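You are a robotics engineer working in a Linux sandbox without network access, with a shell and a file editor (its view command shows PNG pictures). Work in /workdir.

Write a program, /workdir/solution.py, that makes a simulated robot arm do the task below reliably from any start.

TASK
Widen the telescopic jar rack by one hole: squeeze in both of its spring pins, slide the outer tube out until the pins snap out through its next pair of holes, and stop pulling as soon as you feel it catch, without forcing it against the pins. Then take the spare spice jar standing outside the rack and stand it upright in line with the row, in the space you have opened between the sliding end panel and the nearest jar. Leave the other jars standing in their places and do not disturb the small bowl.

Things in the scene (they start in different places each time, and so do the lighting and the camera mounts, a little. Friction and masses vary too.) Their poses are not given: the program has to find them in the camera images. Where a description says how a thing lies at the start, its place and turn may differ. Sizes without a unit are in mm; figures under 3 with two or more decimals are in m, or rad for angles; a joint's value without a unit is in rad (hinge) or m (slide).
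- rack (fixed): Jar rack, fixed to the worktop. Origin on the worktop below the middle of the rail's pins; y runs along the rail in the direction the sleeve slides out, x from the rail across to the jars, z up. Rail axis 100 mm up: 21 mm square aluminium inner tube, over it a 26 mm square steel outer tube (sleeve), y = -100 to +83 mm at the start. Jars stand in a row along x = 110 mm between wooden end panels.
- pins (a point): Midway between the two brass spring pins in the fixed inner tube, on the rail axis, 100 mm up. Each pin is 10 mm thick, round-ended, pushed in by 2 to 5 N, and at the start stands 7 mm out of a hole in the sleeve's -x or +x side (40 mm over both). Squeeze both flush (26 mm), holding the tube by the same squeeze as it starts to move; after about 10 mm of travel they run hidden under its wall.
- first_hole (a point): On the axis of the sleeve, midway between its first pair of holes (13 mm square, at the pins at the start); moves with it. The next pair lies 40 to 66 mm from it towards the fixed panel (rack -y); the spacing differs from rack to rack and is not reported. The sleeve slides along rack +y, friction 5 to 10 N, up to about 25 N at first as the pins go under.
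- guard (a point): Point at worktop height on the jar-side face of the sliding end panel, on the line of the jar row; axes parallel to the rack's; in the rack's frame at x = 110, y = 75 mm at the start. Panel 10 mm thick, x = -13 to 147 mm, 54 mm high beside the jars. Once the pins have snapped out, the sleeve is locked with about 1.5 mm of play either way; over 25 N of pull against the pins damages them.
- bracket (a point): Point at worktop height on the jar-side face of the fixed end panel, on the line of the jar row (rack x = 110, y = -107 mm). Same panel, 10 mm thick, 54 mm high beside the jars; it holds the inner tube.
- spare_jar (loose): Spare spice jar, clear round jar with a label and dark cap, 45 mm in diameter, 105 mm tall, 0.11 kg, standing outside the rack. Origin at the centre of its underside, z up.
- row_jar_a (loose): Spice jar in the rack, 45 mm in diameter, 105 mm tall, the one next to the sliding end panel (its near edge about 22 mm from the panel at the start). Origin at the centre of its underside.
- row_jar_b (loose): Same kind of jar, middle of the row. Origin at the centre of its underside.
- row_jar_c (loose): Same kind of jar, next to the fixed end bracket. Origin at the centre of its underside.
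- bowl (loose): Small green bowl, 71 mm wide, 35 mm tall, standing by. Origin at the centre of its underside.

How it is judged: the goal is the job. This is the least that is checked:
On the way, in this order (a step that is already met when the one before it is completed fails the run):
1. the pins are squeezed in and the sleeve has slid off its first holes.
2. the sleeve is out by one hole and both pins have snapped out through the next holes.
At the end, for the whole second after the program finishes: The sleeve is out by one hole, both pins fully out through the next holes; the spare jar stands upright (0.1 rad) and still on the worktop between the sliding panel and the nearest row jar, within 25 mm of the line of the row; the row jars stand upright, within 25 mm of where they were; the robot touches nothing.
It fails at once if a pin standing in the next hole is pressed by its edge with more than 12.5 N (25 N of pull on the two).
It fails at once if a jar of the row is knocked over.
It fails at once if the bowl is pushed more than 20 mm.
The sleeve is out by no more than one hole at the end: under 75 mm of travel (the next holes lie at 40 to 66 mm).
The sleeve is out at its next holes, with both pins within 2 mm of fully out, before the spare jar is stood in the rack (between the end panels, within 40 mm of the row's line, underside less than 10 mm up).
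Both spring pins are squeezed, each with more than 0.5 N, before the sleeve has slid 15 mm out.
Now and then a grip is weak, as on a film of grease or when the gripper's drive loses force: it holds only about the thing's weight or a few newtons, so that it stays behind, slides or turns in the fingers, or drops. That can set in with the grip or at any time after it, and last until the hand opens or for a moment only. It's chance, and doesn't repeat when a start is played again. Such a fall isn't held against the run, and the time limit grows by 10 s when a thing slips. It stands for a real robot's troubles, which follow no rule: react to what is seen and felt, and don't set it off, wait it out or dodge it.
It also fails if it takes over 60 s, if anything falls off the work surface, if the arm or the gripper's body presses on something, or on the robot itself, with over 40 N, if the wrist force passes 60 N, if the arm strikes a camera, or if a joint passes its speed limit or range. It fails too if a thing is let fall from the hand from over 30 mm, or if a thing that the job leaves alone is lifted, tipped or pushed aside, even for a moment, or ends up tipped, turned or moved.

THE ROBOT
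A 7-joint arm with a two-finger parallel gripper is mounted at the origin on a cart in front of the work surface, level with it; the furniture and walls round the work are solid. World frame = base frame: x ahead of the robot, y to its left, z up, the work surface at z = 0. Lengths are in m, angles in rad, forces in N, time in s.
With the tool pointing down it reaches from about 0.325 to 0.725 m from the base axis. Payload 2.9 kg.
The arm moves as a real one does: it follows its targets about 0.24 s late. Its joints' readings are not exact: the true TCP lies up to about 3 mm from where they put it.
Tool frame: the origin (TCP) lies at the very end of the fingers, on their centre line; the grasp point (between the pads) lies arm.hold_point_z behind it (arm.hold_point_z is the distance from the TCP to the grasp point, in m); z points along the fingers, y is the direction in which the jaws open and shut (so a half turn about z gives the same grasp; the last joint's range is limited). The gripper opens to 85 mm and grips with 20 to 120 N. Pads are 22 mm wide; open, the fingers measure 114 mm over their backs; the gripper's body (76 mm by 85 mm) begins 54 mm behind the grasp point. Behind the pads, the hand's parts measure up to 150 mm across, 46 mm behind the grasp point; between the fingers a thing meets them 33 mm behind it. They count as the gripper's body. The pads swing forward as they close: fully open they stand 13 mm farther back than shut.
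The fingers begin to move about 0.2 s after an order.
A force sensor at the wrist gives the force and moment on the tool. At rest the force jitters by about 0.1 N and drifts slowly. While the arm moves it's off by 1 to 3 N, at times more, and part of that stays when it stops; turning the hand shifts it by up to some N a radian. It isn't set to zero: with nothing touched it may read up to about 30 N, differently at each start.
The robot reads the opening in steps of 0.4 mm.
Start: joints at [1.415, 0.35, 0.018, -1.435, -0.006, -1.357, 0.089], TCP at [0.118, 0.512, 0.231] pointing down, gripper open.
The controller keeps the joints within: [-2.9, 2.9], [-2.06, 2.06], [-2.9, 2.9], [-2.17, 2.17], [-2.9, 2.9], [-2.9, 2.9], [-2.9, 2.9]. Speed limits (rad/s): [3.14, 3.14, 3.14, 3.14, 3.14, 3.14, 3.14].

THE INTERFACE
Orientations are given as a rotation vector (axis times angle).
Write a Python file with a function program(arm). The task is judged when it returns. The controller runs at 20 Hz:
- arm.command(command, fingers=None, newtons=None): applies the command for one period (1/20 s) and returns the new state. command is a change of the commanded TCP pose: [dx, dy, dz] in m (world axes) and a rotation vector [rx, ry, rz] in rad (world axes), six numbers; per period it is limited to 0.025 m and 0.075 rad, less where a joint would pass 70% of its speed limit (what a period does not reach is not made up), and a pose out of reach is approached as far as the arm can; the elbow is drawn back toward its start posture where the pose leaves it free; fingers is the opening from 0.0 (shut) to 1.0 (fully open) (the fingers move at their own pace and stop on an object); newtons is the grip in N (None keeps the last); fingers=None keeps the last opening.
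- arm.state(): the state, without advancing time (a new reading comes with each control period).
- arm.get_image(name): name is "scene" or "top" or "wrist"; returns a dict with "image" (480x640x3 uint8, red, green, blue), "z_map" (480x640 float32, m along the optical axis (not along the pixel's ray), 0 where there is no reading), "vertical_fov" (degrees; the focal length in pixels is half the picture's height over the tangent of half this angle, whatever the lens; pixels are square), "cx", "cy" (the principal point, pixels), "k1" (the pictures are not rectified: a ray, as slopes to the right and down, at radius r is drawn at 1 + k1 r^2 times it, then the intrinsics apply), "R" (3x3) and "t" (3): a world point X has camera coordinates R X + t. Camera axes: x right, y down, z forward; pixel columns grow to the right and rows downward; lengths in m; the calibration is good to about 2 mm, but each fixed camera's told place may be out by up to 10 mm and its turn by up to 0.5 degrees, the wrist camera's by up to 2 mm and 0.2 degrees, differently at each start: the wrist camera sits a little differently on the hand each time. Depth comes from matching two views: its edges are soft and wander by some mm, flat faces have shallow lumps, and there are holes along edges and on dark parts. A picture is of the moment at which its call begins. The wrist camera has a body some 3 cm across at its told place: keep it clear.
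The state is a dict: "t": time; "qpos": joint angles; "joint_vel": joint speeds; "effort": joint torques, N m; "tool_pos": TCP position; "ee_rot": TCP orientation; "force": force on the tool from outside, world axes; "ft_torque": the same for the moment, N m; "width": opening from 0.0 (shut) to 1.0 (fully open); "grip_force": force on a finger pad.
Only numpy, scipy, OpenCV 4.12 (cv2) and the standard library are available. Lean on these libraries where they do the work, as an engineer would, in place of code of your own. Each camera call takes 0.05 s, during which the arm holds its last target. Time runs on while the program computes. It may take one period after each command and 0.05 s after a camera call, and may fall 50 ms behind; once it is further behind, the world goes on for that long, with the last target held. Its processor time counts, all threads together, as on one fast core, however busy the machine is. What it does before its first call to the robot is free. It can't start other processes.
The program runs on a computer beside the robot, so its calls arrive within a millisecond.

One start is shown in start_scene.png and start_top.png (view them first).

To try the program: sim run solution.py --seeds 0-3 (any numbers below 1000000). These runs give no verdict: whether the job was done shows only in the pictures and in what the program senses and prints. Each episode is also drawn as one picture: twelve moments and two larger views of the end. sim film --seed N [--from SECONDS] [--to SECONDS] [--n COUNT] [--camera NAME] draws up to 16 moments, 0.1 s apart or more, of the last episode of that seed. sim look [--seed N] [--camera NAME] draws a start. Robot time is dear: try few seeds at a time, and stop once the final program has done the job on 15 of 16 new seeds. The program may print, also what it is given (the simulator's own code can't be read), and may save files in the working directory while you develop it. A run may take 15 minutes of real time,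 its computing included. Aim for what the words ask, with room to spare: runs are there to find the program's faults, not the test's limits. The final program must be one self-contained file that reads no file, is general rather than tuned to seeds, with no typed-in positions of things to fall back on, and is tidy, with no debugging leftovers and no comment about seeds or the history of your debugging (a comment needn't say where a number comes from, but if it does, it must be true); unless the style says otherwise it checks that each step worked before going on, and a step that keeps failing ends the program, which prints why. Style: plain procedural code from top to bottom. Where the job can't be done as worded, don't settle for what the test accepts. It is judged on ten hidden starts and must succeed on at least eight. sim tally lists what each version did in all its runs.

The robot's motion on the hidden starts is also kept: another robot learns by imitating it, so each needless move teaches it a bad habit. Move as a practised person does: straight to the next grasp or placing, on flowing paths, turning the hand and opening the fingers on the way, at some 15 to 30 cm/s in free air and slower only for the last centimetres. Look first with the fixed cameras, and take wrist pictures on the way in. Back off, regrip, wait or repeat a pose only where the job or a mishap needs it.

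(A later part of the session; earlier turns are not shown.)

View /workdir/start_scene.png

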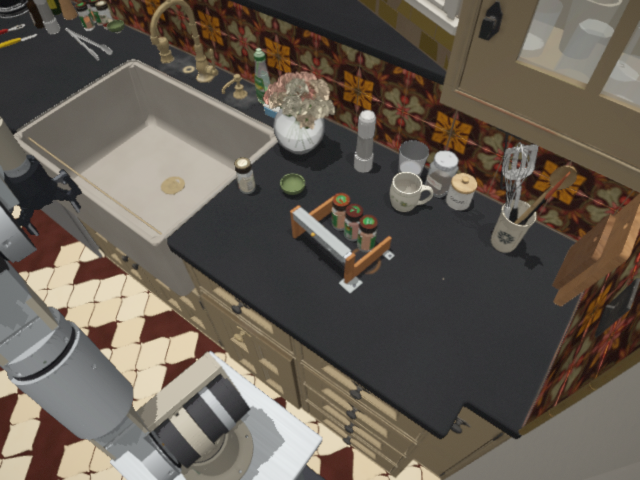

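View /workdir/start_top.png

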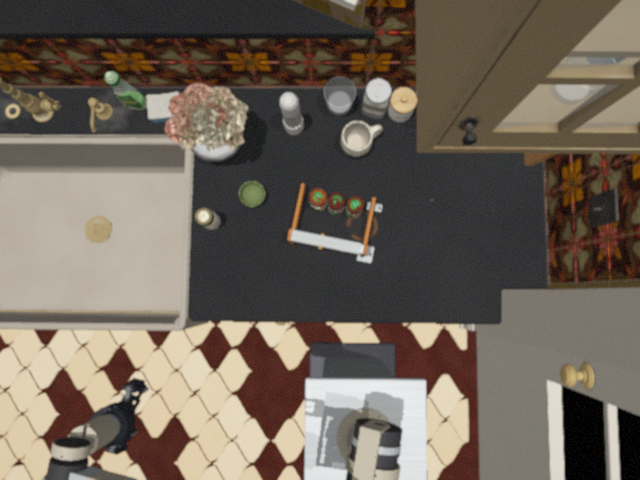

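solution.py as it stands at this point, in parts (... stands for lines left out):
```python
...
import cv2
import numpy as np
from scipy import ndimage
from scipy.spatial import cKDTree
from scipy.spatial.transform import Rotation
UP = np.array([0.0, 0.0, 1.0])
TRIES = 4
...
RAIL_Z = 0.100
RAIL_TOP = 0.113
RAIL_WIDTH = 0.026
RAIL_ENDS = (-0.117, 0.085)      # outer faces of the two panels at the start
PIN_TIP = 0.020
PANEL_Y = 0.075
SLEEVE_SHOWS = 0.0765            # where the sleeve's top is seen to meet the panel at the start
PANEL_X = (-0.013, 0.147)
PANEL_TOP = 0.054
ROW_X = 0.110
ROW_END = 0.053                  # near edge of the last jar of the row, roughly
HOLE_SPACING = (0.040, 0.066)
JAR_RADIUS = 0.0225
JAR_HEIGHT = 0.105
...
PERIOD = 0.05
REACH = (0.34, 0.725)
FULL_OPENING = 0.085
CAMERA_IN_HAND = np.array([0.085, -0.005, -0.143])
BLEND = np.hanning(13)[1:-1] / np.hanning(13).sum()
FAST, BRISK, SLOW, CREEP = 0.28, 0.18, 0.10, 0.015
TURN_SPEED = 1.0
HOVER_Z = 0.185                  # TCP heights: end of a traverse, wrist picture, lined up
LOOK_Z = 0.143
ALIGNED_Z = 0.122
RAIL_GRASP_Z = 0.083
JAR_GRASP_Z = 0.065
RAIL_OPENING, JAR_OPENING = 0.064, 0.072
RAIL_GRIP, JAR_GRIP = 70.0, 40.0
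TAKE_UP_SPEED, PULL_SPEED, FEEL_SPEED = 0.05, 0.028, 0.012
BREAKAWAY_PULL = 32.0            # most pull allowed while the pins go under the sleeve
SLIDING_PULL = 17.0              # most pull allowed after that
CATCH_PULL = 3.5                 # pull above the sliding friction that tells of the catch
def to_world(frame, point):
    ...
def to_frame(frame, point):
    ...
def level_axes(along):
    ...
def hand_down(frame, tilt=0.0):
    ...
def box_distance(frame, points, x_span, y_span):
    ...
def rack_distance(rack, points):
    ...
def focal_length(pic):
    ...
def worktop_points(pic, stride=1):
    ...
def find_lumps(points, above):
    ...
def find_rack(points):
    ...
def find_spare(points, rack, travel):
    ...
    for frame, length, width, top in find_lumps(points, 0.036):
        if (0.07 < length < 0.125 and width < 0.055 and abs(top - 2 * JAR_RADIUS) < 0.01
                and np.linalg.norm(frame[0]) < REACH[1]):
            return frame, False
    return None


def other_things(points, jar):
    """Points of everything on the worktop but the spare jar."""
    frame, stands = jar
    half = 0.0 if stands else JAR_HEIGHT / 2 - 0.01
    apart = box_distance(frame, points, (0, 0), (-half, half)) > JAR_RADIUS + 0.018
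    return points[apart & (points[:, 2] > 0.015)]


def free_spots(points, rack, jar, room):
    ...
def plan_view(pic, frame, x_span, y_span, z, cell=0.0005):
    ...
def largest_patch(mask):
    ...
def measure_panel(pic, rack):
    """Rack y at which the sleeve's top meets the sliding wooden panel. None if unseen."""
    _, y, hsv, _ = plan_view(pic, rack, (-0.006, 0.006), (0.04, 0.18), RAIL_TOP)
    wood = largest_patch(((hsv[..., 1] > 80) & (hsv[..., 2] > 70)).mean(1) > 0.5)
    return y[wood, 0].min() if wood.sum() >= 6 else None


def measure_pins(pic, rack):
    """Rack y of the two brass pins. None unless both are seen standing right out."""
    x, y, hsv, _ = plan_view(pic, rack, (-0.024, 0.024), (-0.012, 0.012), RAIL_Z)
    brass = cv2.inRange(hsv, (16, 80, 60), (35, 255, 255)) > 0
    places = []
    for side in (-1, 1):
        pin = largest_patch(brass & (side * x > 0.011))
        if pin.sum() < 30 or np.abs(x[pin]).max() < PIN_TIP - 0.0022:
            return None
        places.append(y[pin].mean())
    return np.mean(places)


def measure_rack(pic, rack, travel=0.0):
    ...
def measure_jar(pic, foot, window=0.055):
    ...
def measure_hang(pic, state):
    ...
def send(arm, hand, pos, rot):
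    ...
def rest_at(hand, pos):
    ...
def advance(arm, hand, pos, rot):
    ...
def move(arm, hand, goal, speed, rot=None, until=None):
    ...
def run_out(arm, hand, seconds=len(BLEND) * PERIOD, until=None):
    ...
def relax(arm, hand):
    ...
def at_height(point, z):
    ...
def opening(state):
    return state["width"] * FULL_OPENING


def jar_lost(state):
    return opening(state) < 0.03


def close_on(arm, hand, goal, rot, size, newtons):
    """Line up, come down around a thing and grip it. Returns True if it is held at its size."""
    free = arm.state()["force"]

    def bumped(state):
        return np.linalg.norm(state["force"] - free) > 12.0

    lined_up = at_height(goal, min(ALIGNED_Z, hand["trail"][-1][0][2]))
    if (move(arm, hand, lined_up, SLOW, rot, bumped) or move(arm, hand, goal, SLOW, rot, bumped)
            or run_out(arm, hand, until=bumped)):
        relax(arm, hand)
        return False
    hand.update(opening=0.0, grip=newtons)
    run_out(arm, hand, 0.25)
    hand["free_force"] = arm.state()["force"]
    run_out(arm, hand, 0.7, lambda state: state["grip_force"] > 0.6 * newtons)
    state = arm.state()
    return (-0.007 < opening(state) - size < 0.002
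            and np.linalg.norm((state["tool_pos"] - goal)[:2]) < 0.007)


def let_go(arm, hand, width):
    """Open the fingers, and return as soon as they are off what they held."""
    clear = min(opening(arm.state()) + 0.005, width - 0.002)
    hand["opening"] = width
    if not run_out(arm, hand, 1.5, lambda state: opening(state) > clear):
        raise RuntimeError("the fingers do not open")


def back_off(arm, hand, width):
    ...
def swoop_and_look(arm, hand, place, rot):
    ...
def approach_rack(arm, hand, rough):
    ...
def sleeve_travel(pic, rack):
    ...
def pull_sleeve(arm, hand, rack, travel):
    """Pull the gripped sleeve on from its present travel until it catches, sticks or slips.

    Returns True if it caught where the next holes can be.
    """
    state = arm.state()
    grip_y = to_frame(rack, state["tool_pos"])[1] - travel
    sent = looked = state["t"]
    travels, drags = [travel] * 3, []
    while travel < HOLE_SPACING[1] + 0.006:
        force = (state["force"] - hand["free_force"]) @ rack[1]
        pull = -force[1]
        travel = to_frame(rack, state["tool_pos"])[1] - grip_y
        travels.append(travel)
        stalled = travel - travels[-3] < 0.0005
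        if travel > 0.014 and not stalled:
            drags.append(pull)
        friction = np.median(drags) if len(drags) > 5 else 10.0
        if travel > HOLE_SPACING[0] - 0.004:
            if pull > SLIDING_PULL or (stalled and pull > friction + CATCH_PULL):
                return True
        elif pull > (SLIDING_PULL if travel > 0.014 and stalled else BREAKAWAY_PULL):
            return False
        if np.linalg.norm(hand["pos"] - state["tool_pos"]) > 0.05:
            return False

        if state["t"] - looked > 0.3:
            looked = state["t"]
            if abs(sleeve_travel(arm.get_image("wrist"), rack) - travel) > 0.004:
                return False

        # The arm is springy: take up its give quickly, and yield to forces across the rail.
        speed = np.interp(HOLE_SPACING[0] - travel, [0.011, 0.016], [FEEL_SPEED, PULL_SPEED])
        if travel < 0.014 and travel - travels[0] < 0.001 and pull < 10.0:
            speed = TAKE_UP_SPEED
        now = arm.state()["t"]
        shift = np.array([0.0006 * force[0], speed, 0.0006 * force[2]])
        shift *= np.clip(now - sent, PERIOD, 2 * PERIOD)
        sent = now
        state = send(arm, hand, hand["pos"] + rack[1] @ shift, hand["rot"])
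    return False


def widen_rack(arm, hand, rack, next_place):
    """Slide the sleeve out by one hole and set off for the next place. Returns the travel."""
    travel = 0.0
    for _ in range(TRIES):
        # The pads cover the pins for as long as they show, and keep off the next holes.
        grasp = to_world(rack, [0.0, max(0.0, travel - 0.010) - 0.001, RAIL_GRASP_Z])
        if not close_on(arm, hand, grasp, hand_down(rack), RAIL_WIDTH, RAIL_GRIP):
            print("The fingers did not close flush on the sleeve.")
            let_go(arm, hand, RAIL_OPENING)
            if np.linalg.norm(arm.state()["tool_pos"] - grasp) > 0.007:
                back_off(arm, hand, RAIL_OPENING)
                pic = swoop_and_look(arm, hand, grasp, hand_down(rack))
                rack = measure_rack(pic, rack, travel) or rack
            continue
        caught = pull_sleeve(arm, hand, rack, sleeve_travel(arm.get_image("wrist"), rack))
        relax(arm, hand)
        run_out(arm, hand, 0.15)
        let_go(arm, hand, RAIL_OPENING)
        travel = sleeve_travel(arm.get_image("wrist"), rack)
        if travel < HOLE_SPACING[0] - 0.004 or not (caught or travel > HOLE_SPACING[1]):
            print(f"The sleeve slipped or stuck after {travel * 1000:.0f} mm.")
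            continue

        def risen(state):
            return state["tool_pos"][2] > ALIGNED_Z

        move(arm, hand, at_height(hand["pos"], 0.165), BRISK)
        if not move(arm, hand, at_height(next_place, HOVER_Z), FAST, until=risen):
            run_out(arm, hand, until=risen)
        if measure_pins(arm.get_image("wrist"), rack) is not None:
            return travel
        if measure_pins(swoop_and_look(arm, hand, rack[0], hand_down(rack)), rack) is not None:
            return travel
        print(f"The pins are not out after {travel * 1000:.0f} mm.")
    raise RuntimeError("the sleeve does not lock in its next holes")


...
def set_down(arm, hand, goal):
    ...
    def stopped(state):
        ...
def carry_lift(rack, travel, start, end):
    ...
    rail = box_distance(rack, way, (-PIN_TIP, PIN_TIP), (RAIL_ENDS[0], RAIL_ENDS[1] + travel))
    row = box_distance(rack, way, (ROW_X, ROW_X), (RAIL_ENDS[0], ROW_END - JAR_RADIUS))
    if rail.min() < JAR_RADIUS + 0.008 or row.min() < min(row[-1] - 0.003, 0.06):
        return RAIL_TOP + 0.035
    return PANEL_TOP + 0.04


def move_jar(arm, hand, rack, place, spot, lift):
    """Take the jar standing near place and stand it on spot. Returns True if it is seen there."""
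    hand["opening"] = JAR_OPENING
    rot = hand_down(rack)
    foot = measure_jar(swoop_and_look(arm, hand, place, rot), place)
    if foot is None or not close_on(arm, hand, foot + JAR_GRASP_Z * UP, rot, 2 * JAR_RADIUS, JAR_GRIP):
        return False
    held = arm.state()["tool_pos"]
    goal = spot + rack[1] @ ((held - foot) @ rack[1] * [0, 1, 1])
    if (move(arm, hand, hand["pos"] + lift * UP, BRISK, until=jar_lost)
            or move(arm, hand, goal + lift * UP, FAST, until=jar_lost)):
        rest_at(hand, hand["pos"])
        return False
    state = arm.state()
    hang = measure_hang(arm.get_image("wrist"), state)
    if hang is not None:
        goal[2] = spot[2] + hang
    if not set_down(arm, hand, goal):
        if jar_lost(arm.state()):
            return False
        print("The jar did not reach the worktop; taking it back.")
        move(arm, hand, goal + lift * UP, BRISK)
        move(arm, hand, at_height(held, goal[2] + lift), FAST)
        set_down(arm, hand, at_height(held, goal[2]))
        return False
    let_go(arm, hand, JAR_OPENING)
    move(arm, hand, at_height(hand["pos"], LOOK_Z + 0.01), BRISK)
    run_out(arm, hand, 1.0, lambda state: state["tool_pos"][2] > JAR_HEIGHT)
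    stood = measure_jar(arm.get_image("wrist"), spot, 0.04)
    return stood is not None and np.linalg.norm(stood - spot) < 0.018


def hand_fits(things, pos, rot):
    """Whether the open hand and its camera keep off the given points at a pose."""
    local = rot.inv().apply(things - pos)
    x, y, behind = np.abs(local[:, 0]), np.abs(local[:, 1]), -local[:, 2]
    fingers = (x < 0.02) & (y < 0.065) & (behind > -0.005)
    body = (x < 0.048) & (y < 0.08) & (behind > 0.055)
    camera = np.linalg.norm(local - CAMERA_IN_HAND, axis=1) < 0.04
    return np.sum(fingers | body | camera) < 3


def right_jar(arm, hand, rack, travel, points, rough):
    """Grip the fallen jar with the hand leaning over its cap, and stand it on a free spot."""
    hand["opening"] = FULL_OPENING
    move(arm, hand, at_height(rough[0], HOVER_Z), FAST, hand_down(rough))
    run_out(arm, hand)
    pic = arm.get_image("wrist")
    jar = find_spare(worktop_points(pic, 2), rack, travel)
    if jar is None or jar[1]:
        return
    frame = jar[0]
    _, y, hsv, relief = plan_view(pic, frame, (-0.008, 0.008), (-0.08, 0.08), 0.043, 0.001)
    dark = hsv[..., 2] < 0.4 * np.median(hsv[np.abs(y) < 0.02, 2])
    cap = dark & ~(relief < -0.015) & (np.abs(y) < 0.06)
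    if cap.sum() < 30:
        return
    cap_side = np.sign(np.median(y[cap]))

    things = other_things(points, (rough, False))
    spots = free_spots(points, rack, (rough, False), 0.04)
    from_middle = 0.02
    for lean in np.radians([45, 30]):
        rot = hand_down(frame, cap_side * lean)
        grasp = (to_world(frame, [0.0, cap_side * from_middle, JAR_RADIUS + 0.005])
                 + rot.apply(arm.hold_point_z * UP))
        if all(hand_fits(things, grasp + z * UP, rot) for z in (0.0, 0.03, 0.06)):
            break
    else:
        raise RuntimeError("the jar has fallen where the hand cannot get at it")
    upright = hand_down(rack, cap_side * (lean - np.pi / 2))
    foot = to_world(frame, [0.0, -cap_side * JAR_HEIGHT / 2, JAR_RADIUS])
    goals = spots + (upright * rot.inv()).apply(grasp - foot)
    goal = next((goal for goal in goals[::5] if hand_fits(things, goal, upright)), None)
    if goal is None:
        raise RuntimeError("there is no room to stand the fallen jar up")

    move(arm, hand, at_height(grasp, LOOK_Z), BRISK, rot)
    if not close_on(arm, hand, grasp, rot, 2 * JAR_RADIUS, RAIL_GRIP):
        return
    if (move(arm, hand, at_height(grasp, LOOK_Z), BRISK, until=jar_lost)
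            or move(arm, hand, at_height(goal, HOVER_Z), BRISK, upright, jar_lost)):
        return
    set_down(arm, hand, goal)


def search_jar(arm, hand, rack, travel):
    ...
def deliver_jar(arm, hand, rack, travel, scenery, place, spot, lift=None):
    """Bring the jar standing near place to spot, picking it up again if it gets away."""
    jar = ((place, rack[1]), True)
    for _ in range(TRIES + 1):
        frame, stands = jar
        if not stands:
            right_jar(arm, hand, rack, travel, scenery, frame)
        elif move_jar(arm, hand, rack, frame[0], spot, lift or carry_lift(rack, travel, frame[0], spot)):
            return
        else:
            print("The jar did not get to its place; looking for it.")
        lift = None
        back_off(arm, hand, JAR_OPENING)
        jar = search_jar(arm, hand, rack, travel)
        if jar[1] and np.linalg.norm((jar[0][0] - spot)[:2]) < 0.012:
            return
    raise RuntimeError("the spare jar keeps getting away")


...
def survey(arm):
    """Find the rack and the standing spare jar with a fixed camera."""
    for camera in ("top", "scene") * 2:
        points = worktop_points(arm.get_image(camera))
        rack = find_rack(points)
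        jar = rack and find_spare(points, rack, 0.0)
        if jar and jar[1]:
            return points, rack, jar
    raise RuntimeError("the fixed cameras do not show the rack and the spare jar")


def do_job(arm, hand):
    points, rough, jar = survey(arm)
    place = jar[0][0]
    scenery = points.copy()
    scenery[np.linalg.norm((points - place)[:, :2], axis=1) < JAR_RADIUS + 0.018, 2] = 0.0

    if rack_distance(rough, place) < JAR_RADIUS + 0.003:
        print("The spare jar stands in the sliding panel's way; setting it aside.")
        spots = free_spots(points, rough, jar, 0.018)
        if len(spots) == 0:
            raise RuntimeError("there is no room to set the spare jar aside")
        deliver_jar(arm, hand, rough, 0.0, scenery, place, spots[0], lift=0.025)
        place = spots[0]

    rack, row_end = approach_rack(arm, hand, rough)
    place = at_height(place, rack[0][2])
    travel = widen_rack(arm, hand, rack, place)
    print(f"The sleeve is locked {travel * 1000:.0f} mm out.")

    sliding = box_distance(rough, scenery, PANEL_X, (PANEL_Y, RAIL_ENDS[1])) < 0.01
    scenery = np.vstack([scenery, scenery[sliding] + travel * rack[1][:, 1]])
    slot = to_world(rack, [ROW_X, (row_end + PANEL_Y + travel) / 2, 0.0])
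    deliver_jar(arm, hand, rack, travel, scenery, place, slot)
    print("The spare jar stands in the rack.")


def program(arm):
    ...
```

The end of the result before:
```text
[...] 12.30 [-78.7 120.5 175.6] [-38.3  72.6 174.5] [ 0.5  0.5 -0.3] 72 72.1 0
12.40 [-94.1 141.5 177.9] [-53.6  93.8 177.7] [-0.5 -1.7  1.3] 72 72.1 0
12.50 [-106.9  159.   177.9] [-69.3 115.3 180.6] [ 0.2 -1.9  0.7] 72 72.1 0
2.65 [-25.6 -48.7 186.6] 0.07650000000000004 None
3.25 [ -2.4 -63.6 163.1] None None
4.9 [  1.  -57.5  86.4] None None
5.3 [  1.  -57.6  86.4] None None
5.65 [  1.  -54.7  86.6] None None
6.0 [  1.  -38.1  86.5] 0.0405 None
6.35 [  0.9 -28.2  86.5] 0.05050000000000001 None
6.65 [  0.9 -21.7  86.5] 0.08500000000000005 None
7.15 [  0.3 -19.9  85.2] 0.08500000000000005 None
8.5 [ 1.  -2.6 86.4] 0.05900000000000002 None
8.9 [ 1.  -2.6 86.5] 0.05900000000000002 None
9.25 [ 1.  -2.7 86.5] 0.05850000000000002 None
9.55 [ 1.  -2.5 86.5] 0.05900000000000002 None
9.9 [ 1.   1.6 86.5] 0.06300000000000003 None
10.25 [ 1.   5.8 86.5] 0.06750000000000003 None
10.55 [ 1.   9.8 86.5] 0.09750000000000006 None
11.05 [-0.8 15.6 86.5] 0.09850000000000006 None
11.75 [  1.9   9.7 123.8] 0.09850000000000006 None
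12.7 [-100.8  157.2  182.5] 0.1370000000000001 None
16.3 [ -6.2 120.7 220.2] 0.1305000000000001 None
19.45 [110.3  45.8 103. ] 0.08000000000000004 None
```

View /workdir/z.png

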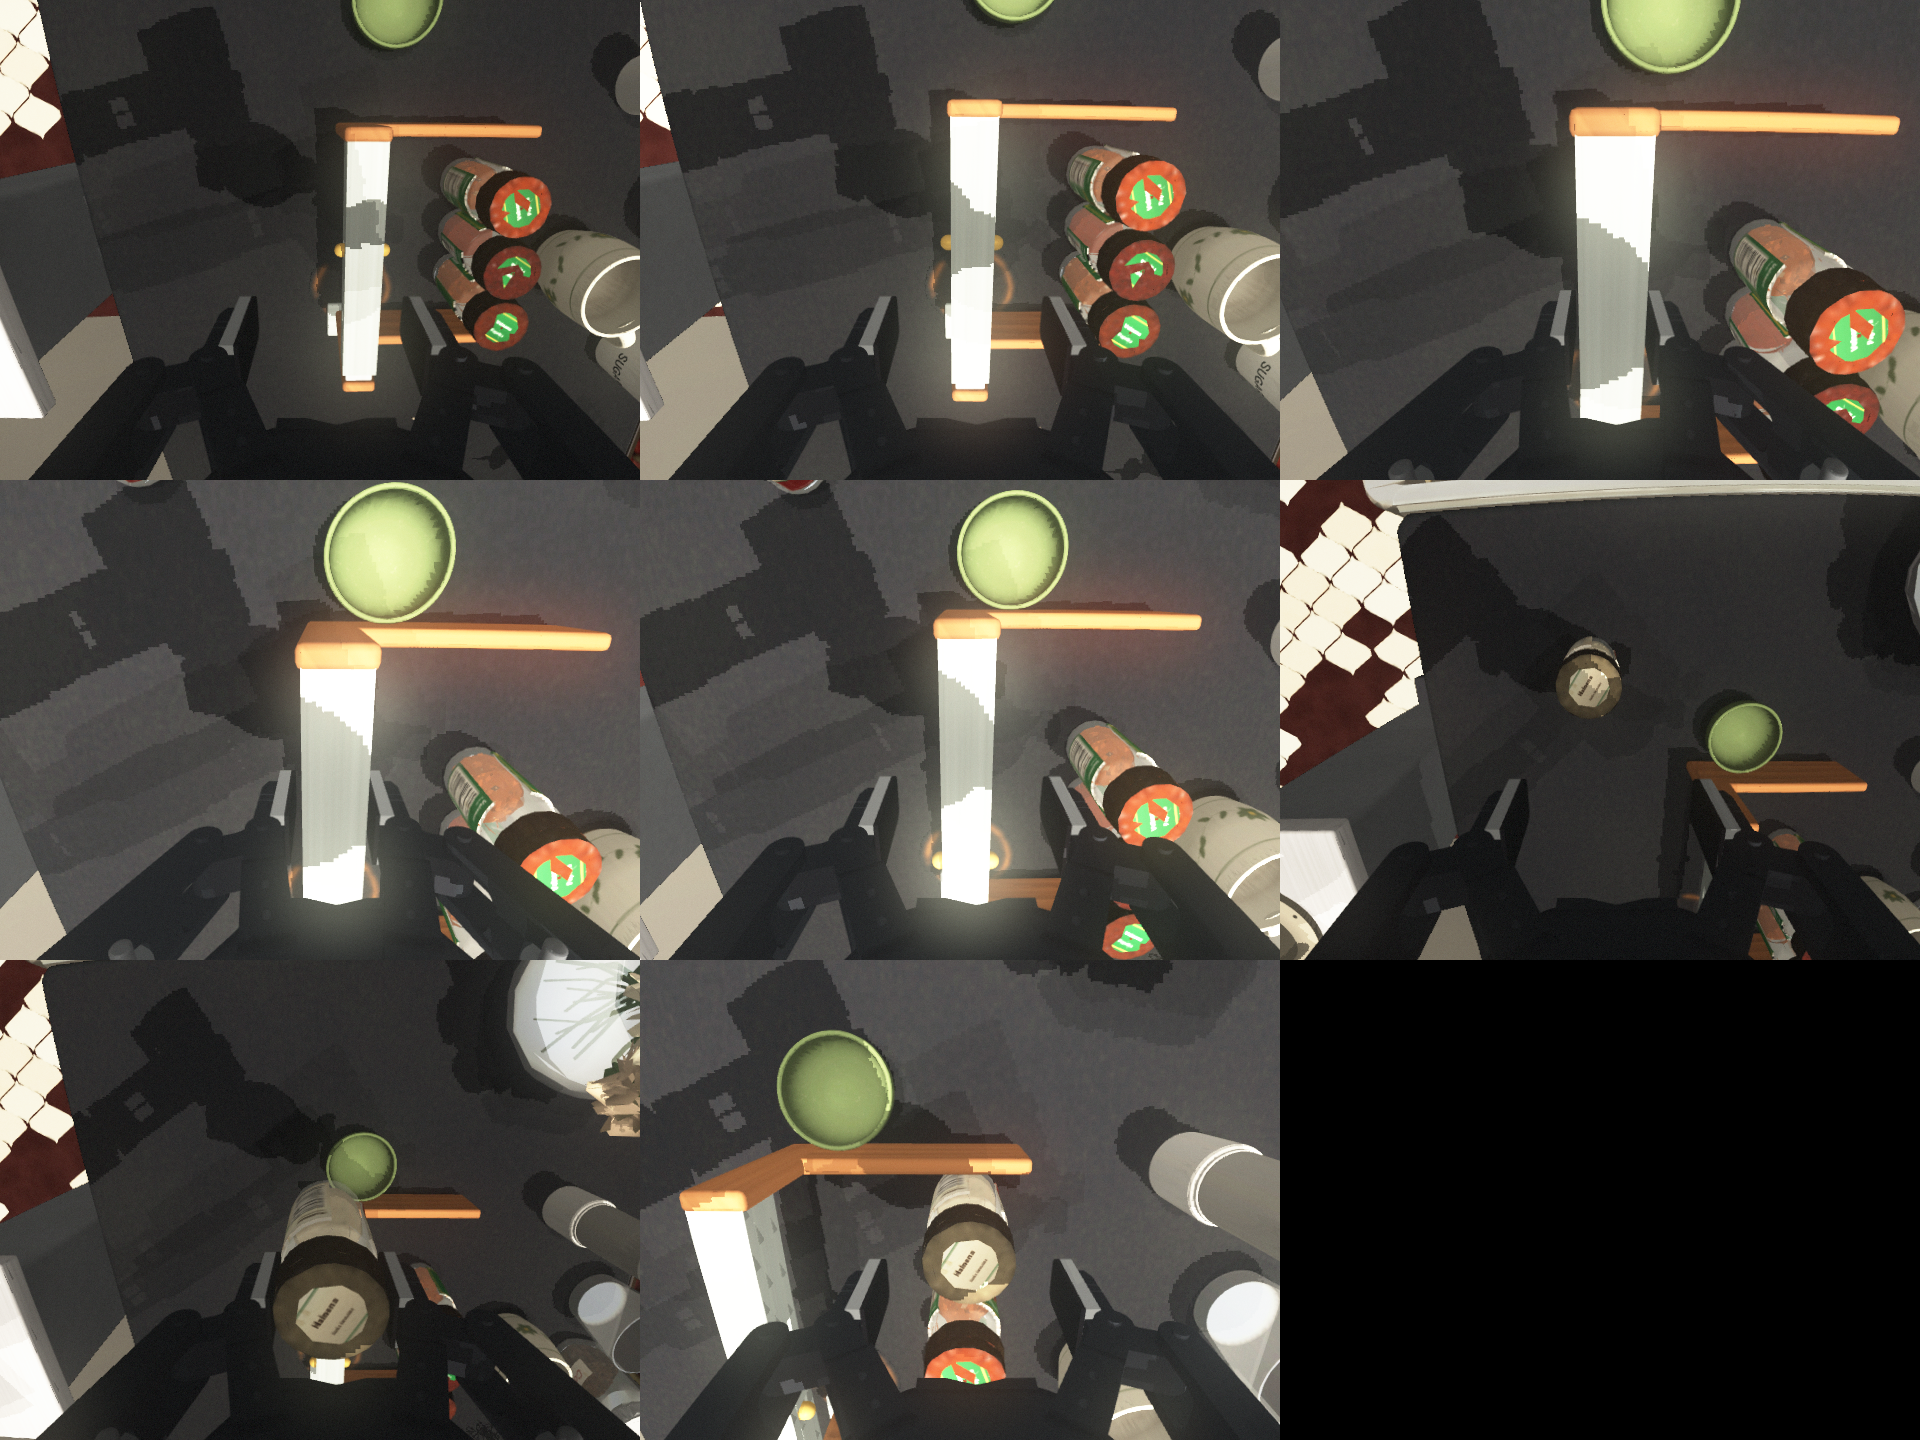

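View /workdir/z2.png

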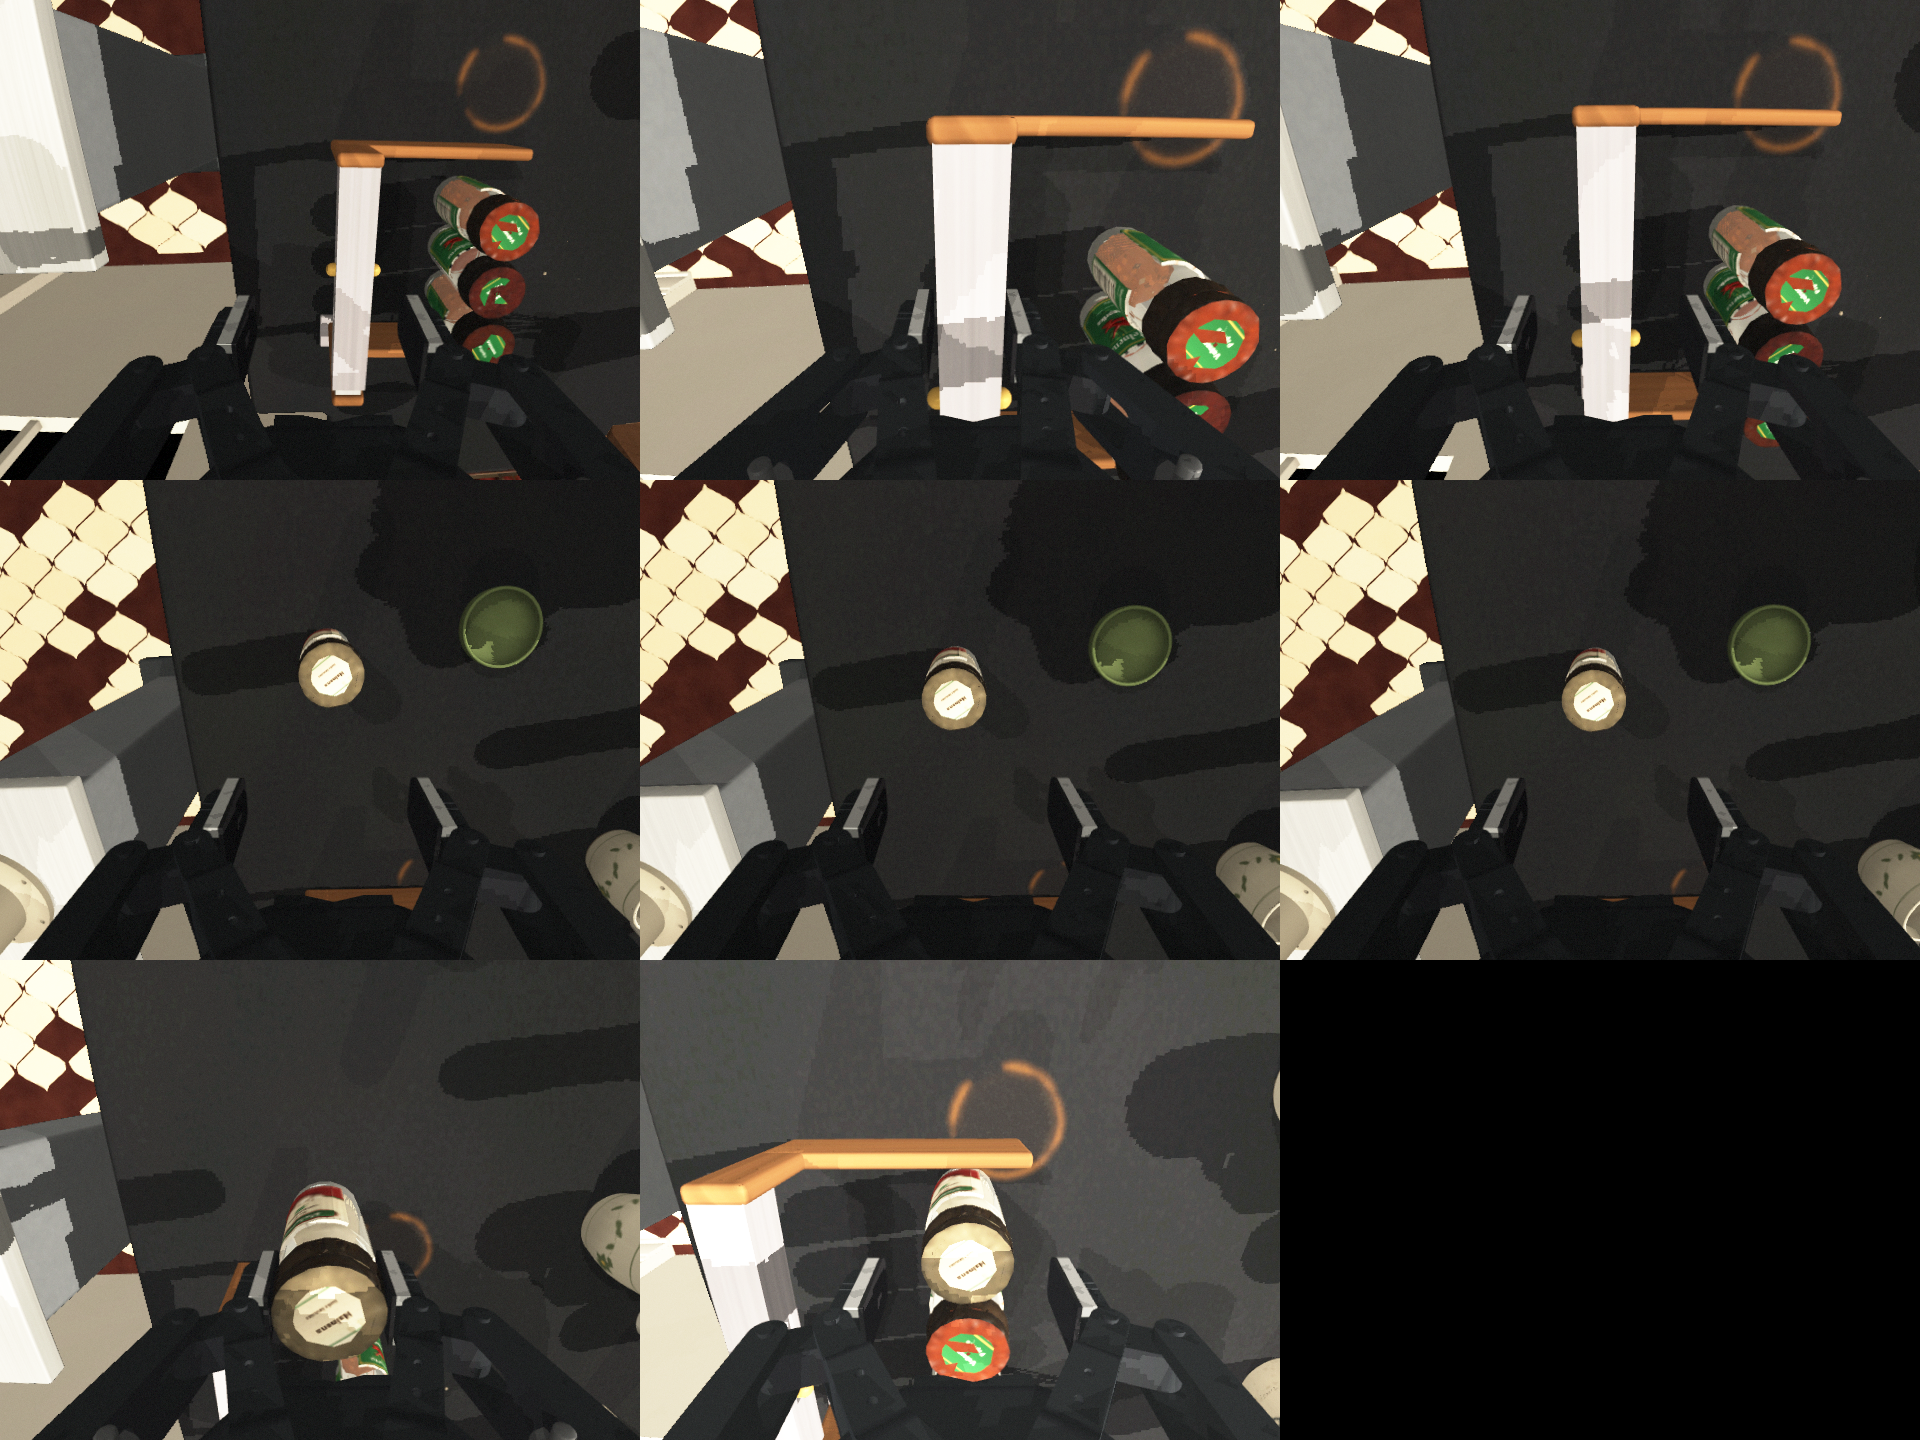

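```bash
cd /workdir; python3 - <<'E'
s=open('solution.py').read()
def rep(a,b):
    global s
    assert s.count(a)==1,a
    s=s.replace(a,b)
def between(a,b,new):
    global s
    i=s.index(a);j=s.index(b,i);s=s[:i]+new+s[j:]
between("    _, y, hsv, _ = plan_view(pic, rack, (-0.006","def measure_pins","""    _, y, hsv, relief = plan_view(pic, rack, (-0.006, 0.006), (0.04, 0.18), RAIL_TOP)
    level = ndimage.binary_dilation((np.abs(relief) < 0.008).mean(1) > 0.3, iterations=10)
    orange = cv2.inRange(hsv, (4, 60, 50), (31, 255, 255)) > 0
    wood = largest_patch(largest_patch(level) & (orange.mean(1) > 0.5))
    return y[wood, 0].min() if wood.sum() >= 6 else None


""")
between("def close_on","def let_go",'''def grip_weak(hand, state):
    return state["grip_force"] < 0.4 * hand["grip"]


def squeeze(arm, hand, newtons):
    """Close the fingers until they bite or stop. Returns the state then."""
    hand.update(opening=0.0, grip=newtons)
    run_out(arm, hand, 0.25)
    state = arm.state()
    hand["free_force"] = state["force"]
    widths = [np.inf] * 3
    while grip_weak(hand, state) and widths[-3] - opening(state) > 0.001:
        widths.append(opening(state))
        state = advance(arm, hand, *hand["trail"][-1])
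    return state


def close_on(arm, hand, goal, rot, size, newtons):
    """Line up, come down around a thing and grip it. Returns True if it is firmly held."""
    free, width = arm.state()["force"], hand["opening"]

    def bumped(state):
        return np.linalg.norm(state["force"] - free) > 12.0

    lined_up = at_height(goal, min(ALIGNED_Z, hand["trail"][-1][0][2]))
    if (move(arm, hand, lined_up, SLOW, rot, bumped) or move(arm, hand, goal, SLOW, rot, bumped)
            or run_out(arm, hand, until=bumped)):
        print("The hand met something on its way down.")
        relax(arm, hand)
        return False
    for _ in range(2):
        state = squeeze(arm, hand, newtons)
        if not grip_weak(hand, state):
            return (-0.007 < opening(state) - size < 0.002
                    and np.linalg.norm((state["tool_pos"] - goal)[:2]) < 0.007)
        print("The grip is weak; opening to take it again.")
        let_go(arm, hand, width)
    return False


''')
rep("""            let_go(arm, hand, RAIL_OPENING)
            if np.linalg.norm(arm.state()["tool_pos"] - grasp) > 0.007:
                back_off(arm, hand, RAIL_OPENING)
                pic = swoop_and_look(arm, hand, grasp, hand_down(rack))
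                rack = measure_rack(pic, rack, travel) or rack
""","""            back_off(arm, hand, RAIL_OPENING)
            pic = swoop_and_look(arm, hand, grasp, hand_down(rack))
            rack = measure_rack(pic, rack, travel) or rack
""")
rep("""        if np.linalg.norm(hand["pos"] - state["tool_pos"]) > 0.05:""","""        if grip_weak(hand, state) or np.linalg.norm(hand["pos"] - state["tool_pos"]) > 0.05:""")
between("def other_things","# ------",'''def free_spots(scenery, rack, near, room):
    """Places on the worktop that leave the given room around a jar, the nearest first."""
    steps = np.arange(-0.2, 0.201, 0.01)
    offsets = np.array([(x, y, 0.0) for x in steps for y in steps])
    spots = at_height(near, rack[0][2]) + offsets[np.argsort(np.linalg.norm(offsets, axis=1))]
    out = np.linalg.norm(spots, axis=1)
    scenery = scenery[np.abs(scenery[:, :2] - near[:2]).max(1) < 0.28]
    nearest = cKDTree(scenery[scenery[:, 2] > 0.015, :2]).query(spots[:, :2])[0]
    spots = spots[(np.minimum(nearest, rack_distance(rack, spots)) > JAR_RADIUS + room)
                  & (out > REACH[0] + 0.06) & (out < REACH[1] - 0.06)]
    surface = cKDTree(scenery[::3, :2])
    for side in 0.05 * np.array([(1, 0), (-1, 0), (0, 1), (0, -1)]):
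        spots = spots[surface.query(spots[:, :2] + side)[0] < 0.02]
    return spots


''')
between("def move_jar","def hand_fits",'''def put_aside(arm, hand, rack, scenery, grasp_z):
    """Stand the held jar on the nearest free spot outside the rack."""
    here = hand["trail"][-1][0]
    spots = free_spots(scenery, rack, here, 0.008)
    if len(spots) == 0:
        raise RuntimeError("there is no room to put the jar down")
    move(arm, hand, at_height(spots[0], here[2]), BRISK, until=jar_lost)
    set_down(arm, hand, at_height(spots[0], grasp_z))


def move_jar(arm, hand, rack, scenery, place, spot, lift):
    """Take the jar standing near place and stand it on spot. Returns True if it is seen there."""
    hand["opening"] = JAR_OPENING
    rot = hand_down(rack)
    foot = measure_jar(swoop_and_look(arm, hand, place, rot), place)
    if foot is None:
        return False
    if not close_on(arm, hand, foot + JAR_GRASP_Z * UP, rot, 2 * JAR_RADIUS, JAR_GRIP):
        return False

    def slipping(state):
        return jar_lost(state) or grip_weak(hand, state)

    goal = spot + rack[1] @ ((arm.state()["tool_pos"] - foot) @ rack[1] * [0, 1, 1])
    if (move(arm, hand, hand["pos"] + lift * UP, BRISK, until=slipping)
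            or move(arm, hand, goal + lift * UP, FAST, until=slipping)):
        print("The grip on the jar gave way.")
        rest_at(hand, hand["pos"])
        put_aside(arm, hand, rack, scenery, goal[2])
        return False
    state = arm.state()
    hang = measure_hang(arm.get_image("wrist"), state)
    if hang is not None:
        goal[2] = spot[2] + hang
    if not set_down(arm, hand, goal):
        if not jar_lost(arm.state()):
            print("The jar did not reach the worktop.")
            move(arm, hand, at_height(goal, max(goal[2] + lift, hand["pos"][2] + 0.02)), BRISK)
            put_aside(arm, hand, rack, scenery, goal[2])
        return False
    let_go(arm, hand, JAR_OPENING)
    move(arm, hand, at_height(hand["pos"], LOOK_Z + 0.01), BRISK)
    run_out(arm, hand, 1.0, lambda state: state["tool_pos"][2] > JAR_HEIGHT)
    stood = measure_jar(arm.get_image("wrist"), spot, 0.04)
    return stood is not None and np.linalg.norm(stood - spot) < 0.018


''')
rep("""    things = other_things(points, (rough, False))
    spots = free_spots(points, rack, (rough, False), 0.04)
""","""    things = scenery[scenery[:, 2] > 0.015]
    spots = free_spots(scenery, rack, frame[0], 0.04)
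""")
rep("def right_jar(arm, hand, rack, travel, points, rough)","def right_jar(arm, hand, rack, travel, scenery, rough)")
rep("""        elif move_jar(arm, hand, rack, frame[0], spot, lift or carry_lift(rack, travel, frame[0], spot)):""",
"""        elif move_jar(arm, hand, rack, scenery, frame[0], spot,
                      lift or carry_lift(rack, travel, frame[0], spot)):""")
rep("""    points, rough, jar = survey(arm)
    place = jar[0][0]
    scenery = points.copy()
    scenery[np.linalg.norm((points - place)[:, :2], axis=1) < JAR_RADIUS + 0.018, 2] = 0.0

""","""    scenery, rough, place = survey(arm)
""")
rep("""            return points, rack, jar
""","""            place = jar[0][0]
            points[np.linalg.norm((points - place)[:, :2], axis=1) < JAR_RADIUS + 0.018, 2] = 0.0
            return points, rack, place
""")
rep('''"""Find the rack and the standing spare jar with a fixed camera."""''','''"""From a fixed camera: the scenery less the spare jar, the rack's frame and the jar's place."""''')
rep("free_spots(points, rough, jar, 0.018)","free_spots(scenery, rough, place, 0.018)")
open('solution.py','w').write(s)
E
cat > audit.py <<'E'
import sys,pickle
from solution import *
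def bowl(p,R):
    x,y,h,_=plan_view(p,R,(-.05,.28),(.1,.3),.035,.001)
    m=largest_patch(cv2.inRange(h,(30,60,60),(55,255,255))>0)
    return (x[m],y[m]) if m.sum()>500 else None
for f in sys.argv[1:]:
    L,I=pickle.load(open(f,'rb'))
    r=find_rack(worktop_points(I[0][2]));W=[(s,p) for n,s,p in I if n=='wrist']
    s0,p0=next((s,p) for s,p in W if np.linalg.norm((s['tool_pos']-r[0])[:2])<.05);R=measure_rack(p0,r)
    P=np.array([to_frame(R,l[3]['tool_pos']) for l in L]);F=np.array([l[3]['force'] for l in L])@R[1];w=np.array([l[3]['width']*85 for l in L]);g=np.array([l[3]['grip_force'] for l in L])
    k=np.flatnonzero((w<27)&(w>20)&(g>10));G=F[k]-F[k[0]-5];y=P[k,1]
    j=np.flatnonzero((w>40)&(g>20))
    pins=[measure_pins(p,R) for s,p in W if .12<s['tool_pos'][2]<.14][:1]
    a0=measure_jar(p0,to_world(R,[.11,.03,0]),.035);a1=measure_jar(W[-1][1],a0,.03)
    pan=[measure_panel(p,R) for s,p in W if s['tool_pos'][2]<.095 and s['width']<.6]
    jar=to_frame(R,measure_jar(W[-1][1],at_height(W[-1][0]['tool_pos'],0),.04))
    b=[bowl(p,R) for s,p in W[-1:]][0];gap=None
    if b: gap=round(1e3*box_distance((np.zeros(3),np.eye(3)),np.c_[b[0],b[1],b[0]*0],PANEL_X,(0,pan[-1]+.0085)).min())
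    print(f[7:-4],'pins0',measure_pins(p0,R) is not None,'pan0 %.1f'%(pan[0]*1e3),'grip',(P[k[0],:2]*1e3).round(1),'break %.0f fr %.1f catch %.1f cross %.0f,%.0f'%(-G[y<.02,1].min(),-np.median(G[y>.02,1]),-G[y>.035,1].min(),abs(G[:,0]).max(),abs(G[:,2]).max()),
      'trav %.1f/%.1f'%((y[-1]-y[0])*1e3,(pan[-1]-pan[0])*1e3),'press %.0f'%(F[j[-10:],2].max()-F[j[-1]+3,2]),'jar x %.0f gaps %.0f %.0f'%(jar[0]*1e3,(jar[1]-to_frame(R,a0)[1]-.045)*1e3,(pan[-1]-.0015-jar[1]-.0225)*1e3),'bowlgap',gap, 'tail',np.round(np.diff(y[y>y[-1]-.009])[:14]*1e3,1).tolist())
E
python3 audit.py data/r_{14309,39209,65995,94144,90995,47277,5864,79169}.pkl
```

```text
14309 pins0 True pan0 77.5 grip [ 0.8 -1.7] break 16 fr 7.3 catch 12.9 cross 7,15 trav 64.0/64.5 press 8 jar x 109 gaps 20 21 bowlgap 0 tail [1.3, 2.7, 2.1, 0.3, 0.5, 0.6, -0.0, 0.0, -0.0, 0.0, 0.0, -0.0, -0.0, 0.1]
Traceback (most recent call last):
  File "/workdir/audit.py", line 11, in <module>
    P=np.array([to_frame(R,l[3]['tool_pos']) for l in L]);F=np.array([l[3]['force'] for l in L])@R[1];w=np.array([l[3]['width']*85 for l in L]);g=np.array([l[3]['grip_force'] for l in L])
                ~~~~~~~~^^^^^^^^^^^^^^^^^^^^
  File "/workdir/solution.py", line 58, in to_frame
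    return (np.asarray(point) - frame[0]) @ frame[1]
                                ~~~~~^^^
TypeError: 'NoneType' object is not subscriptable
```

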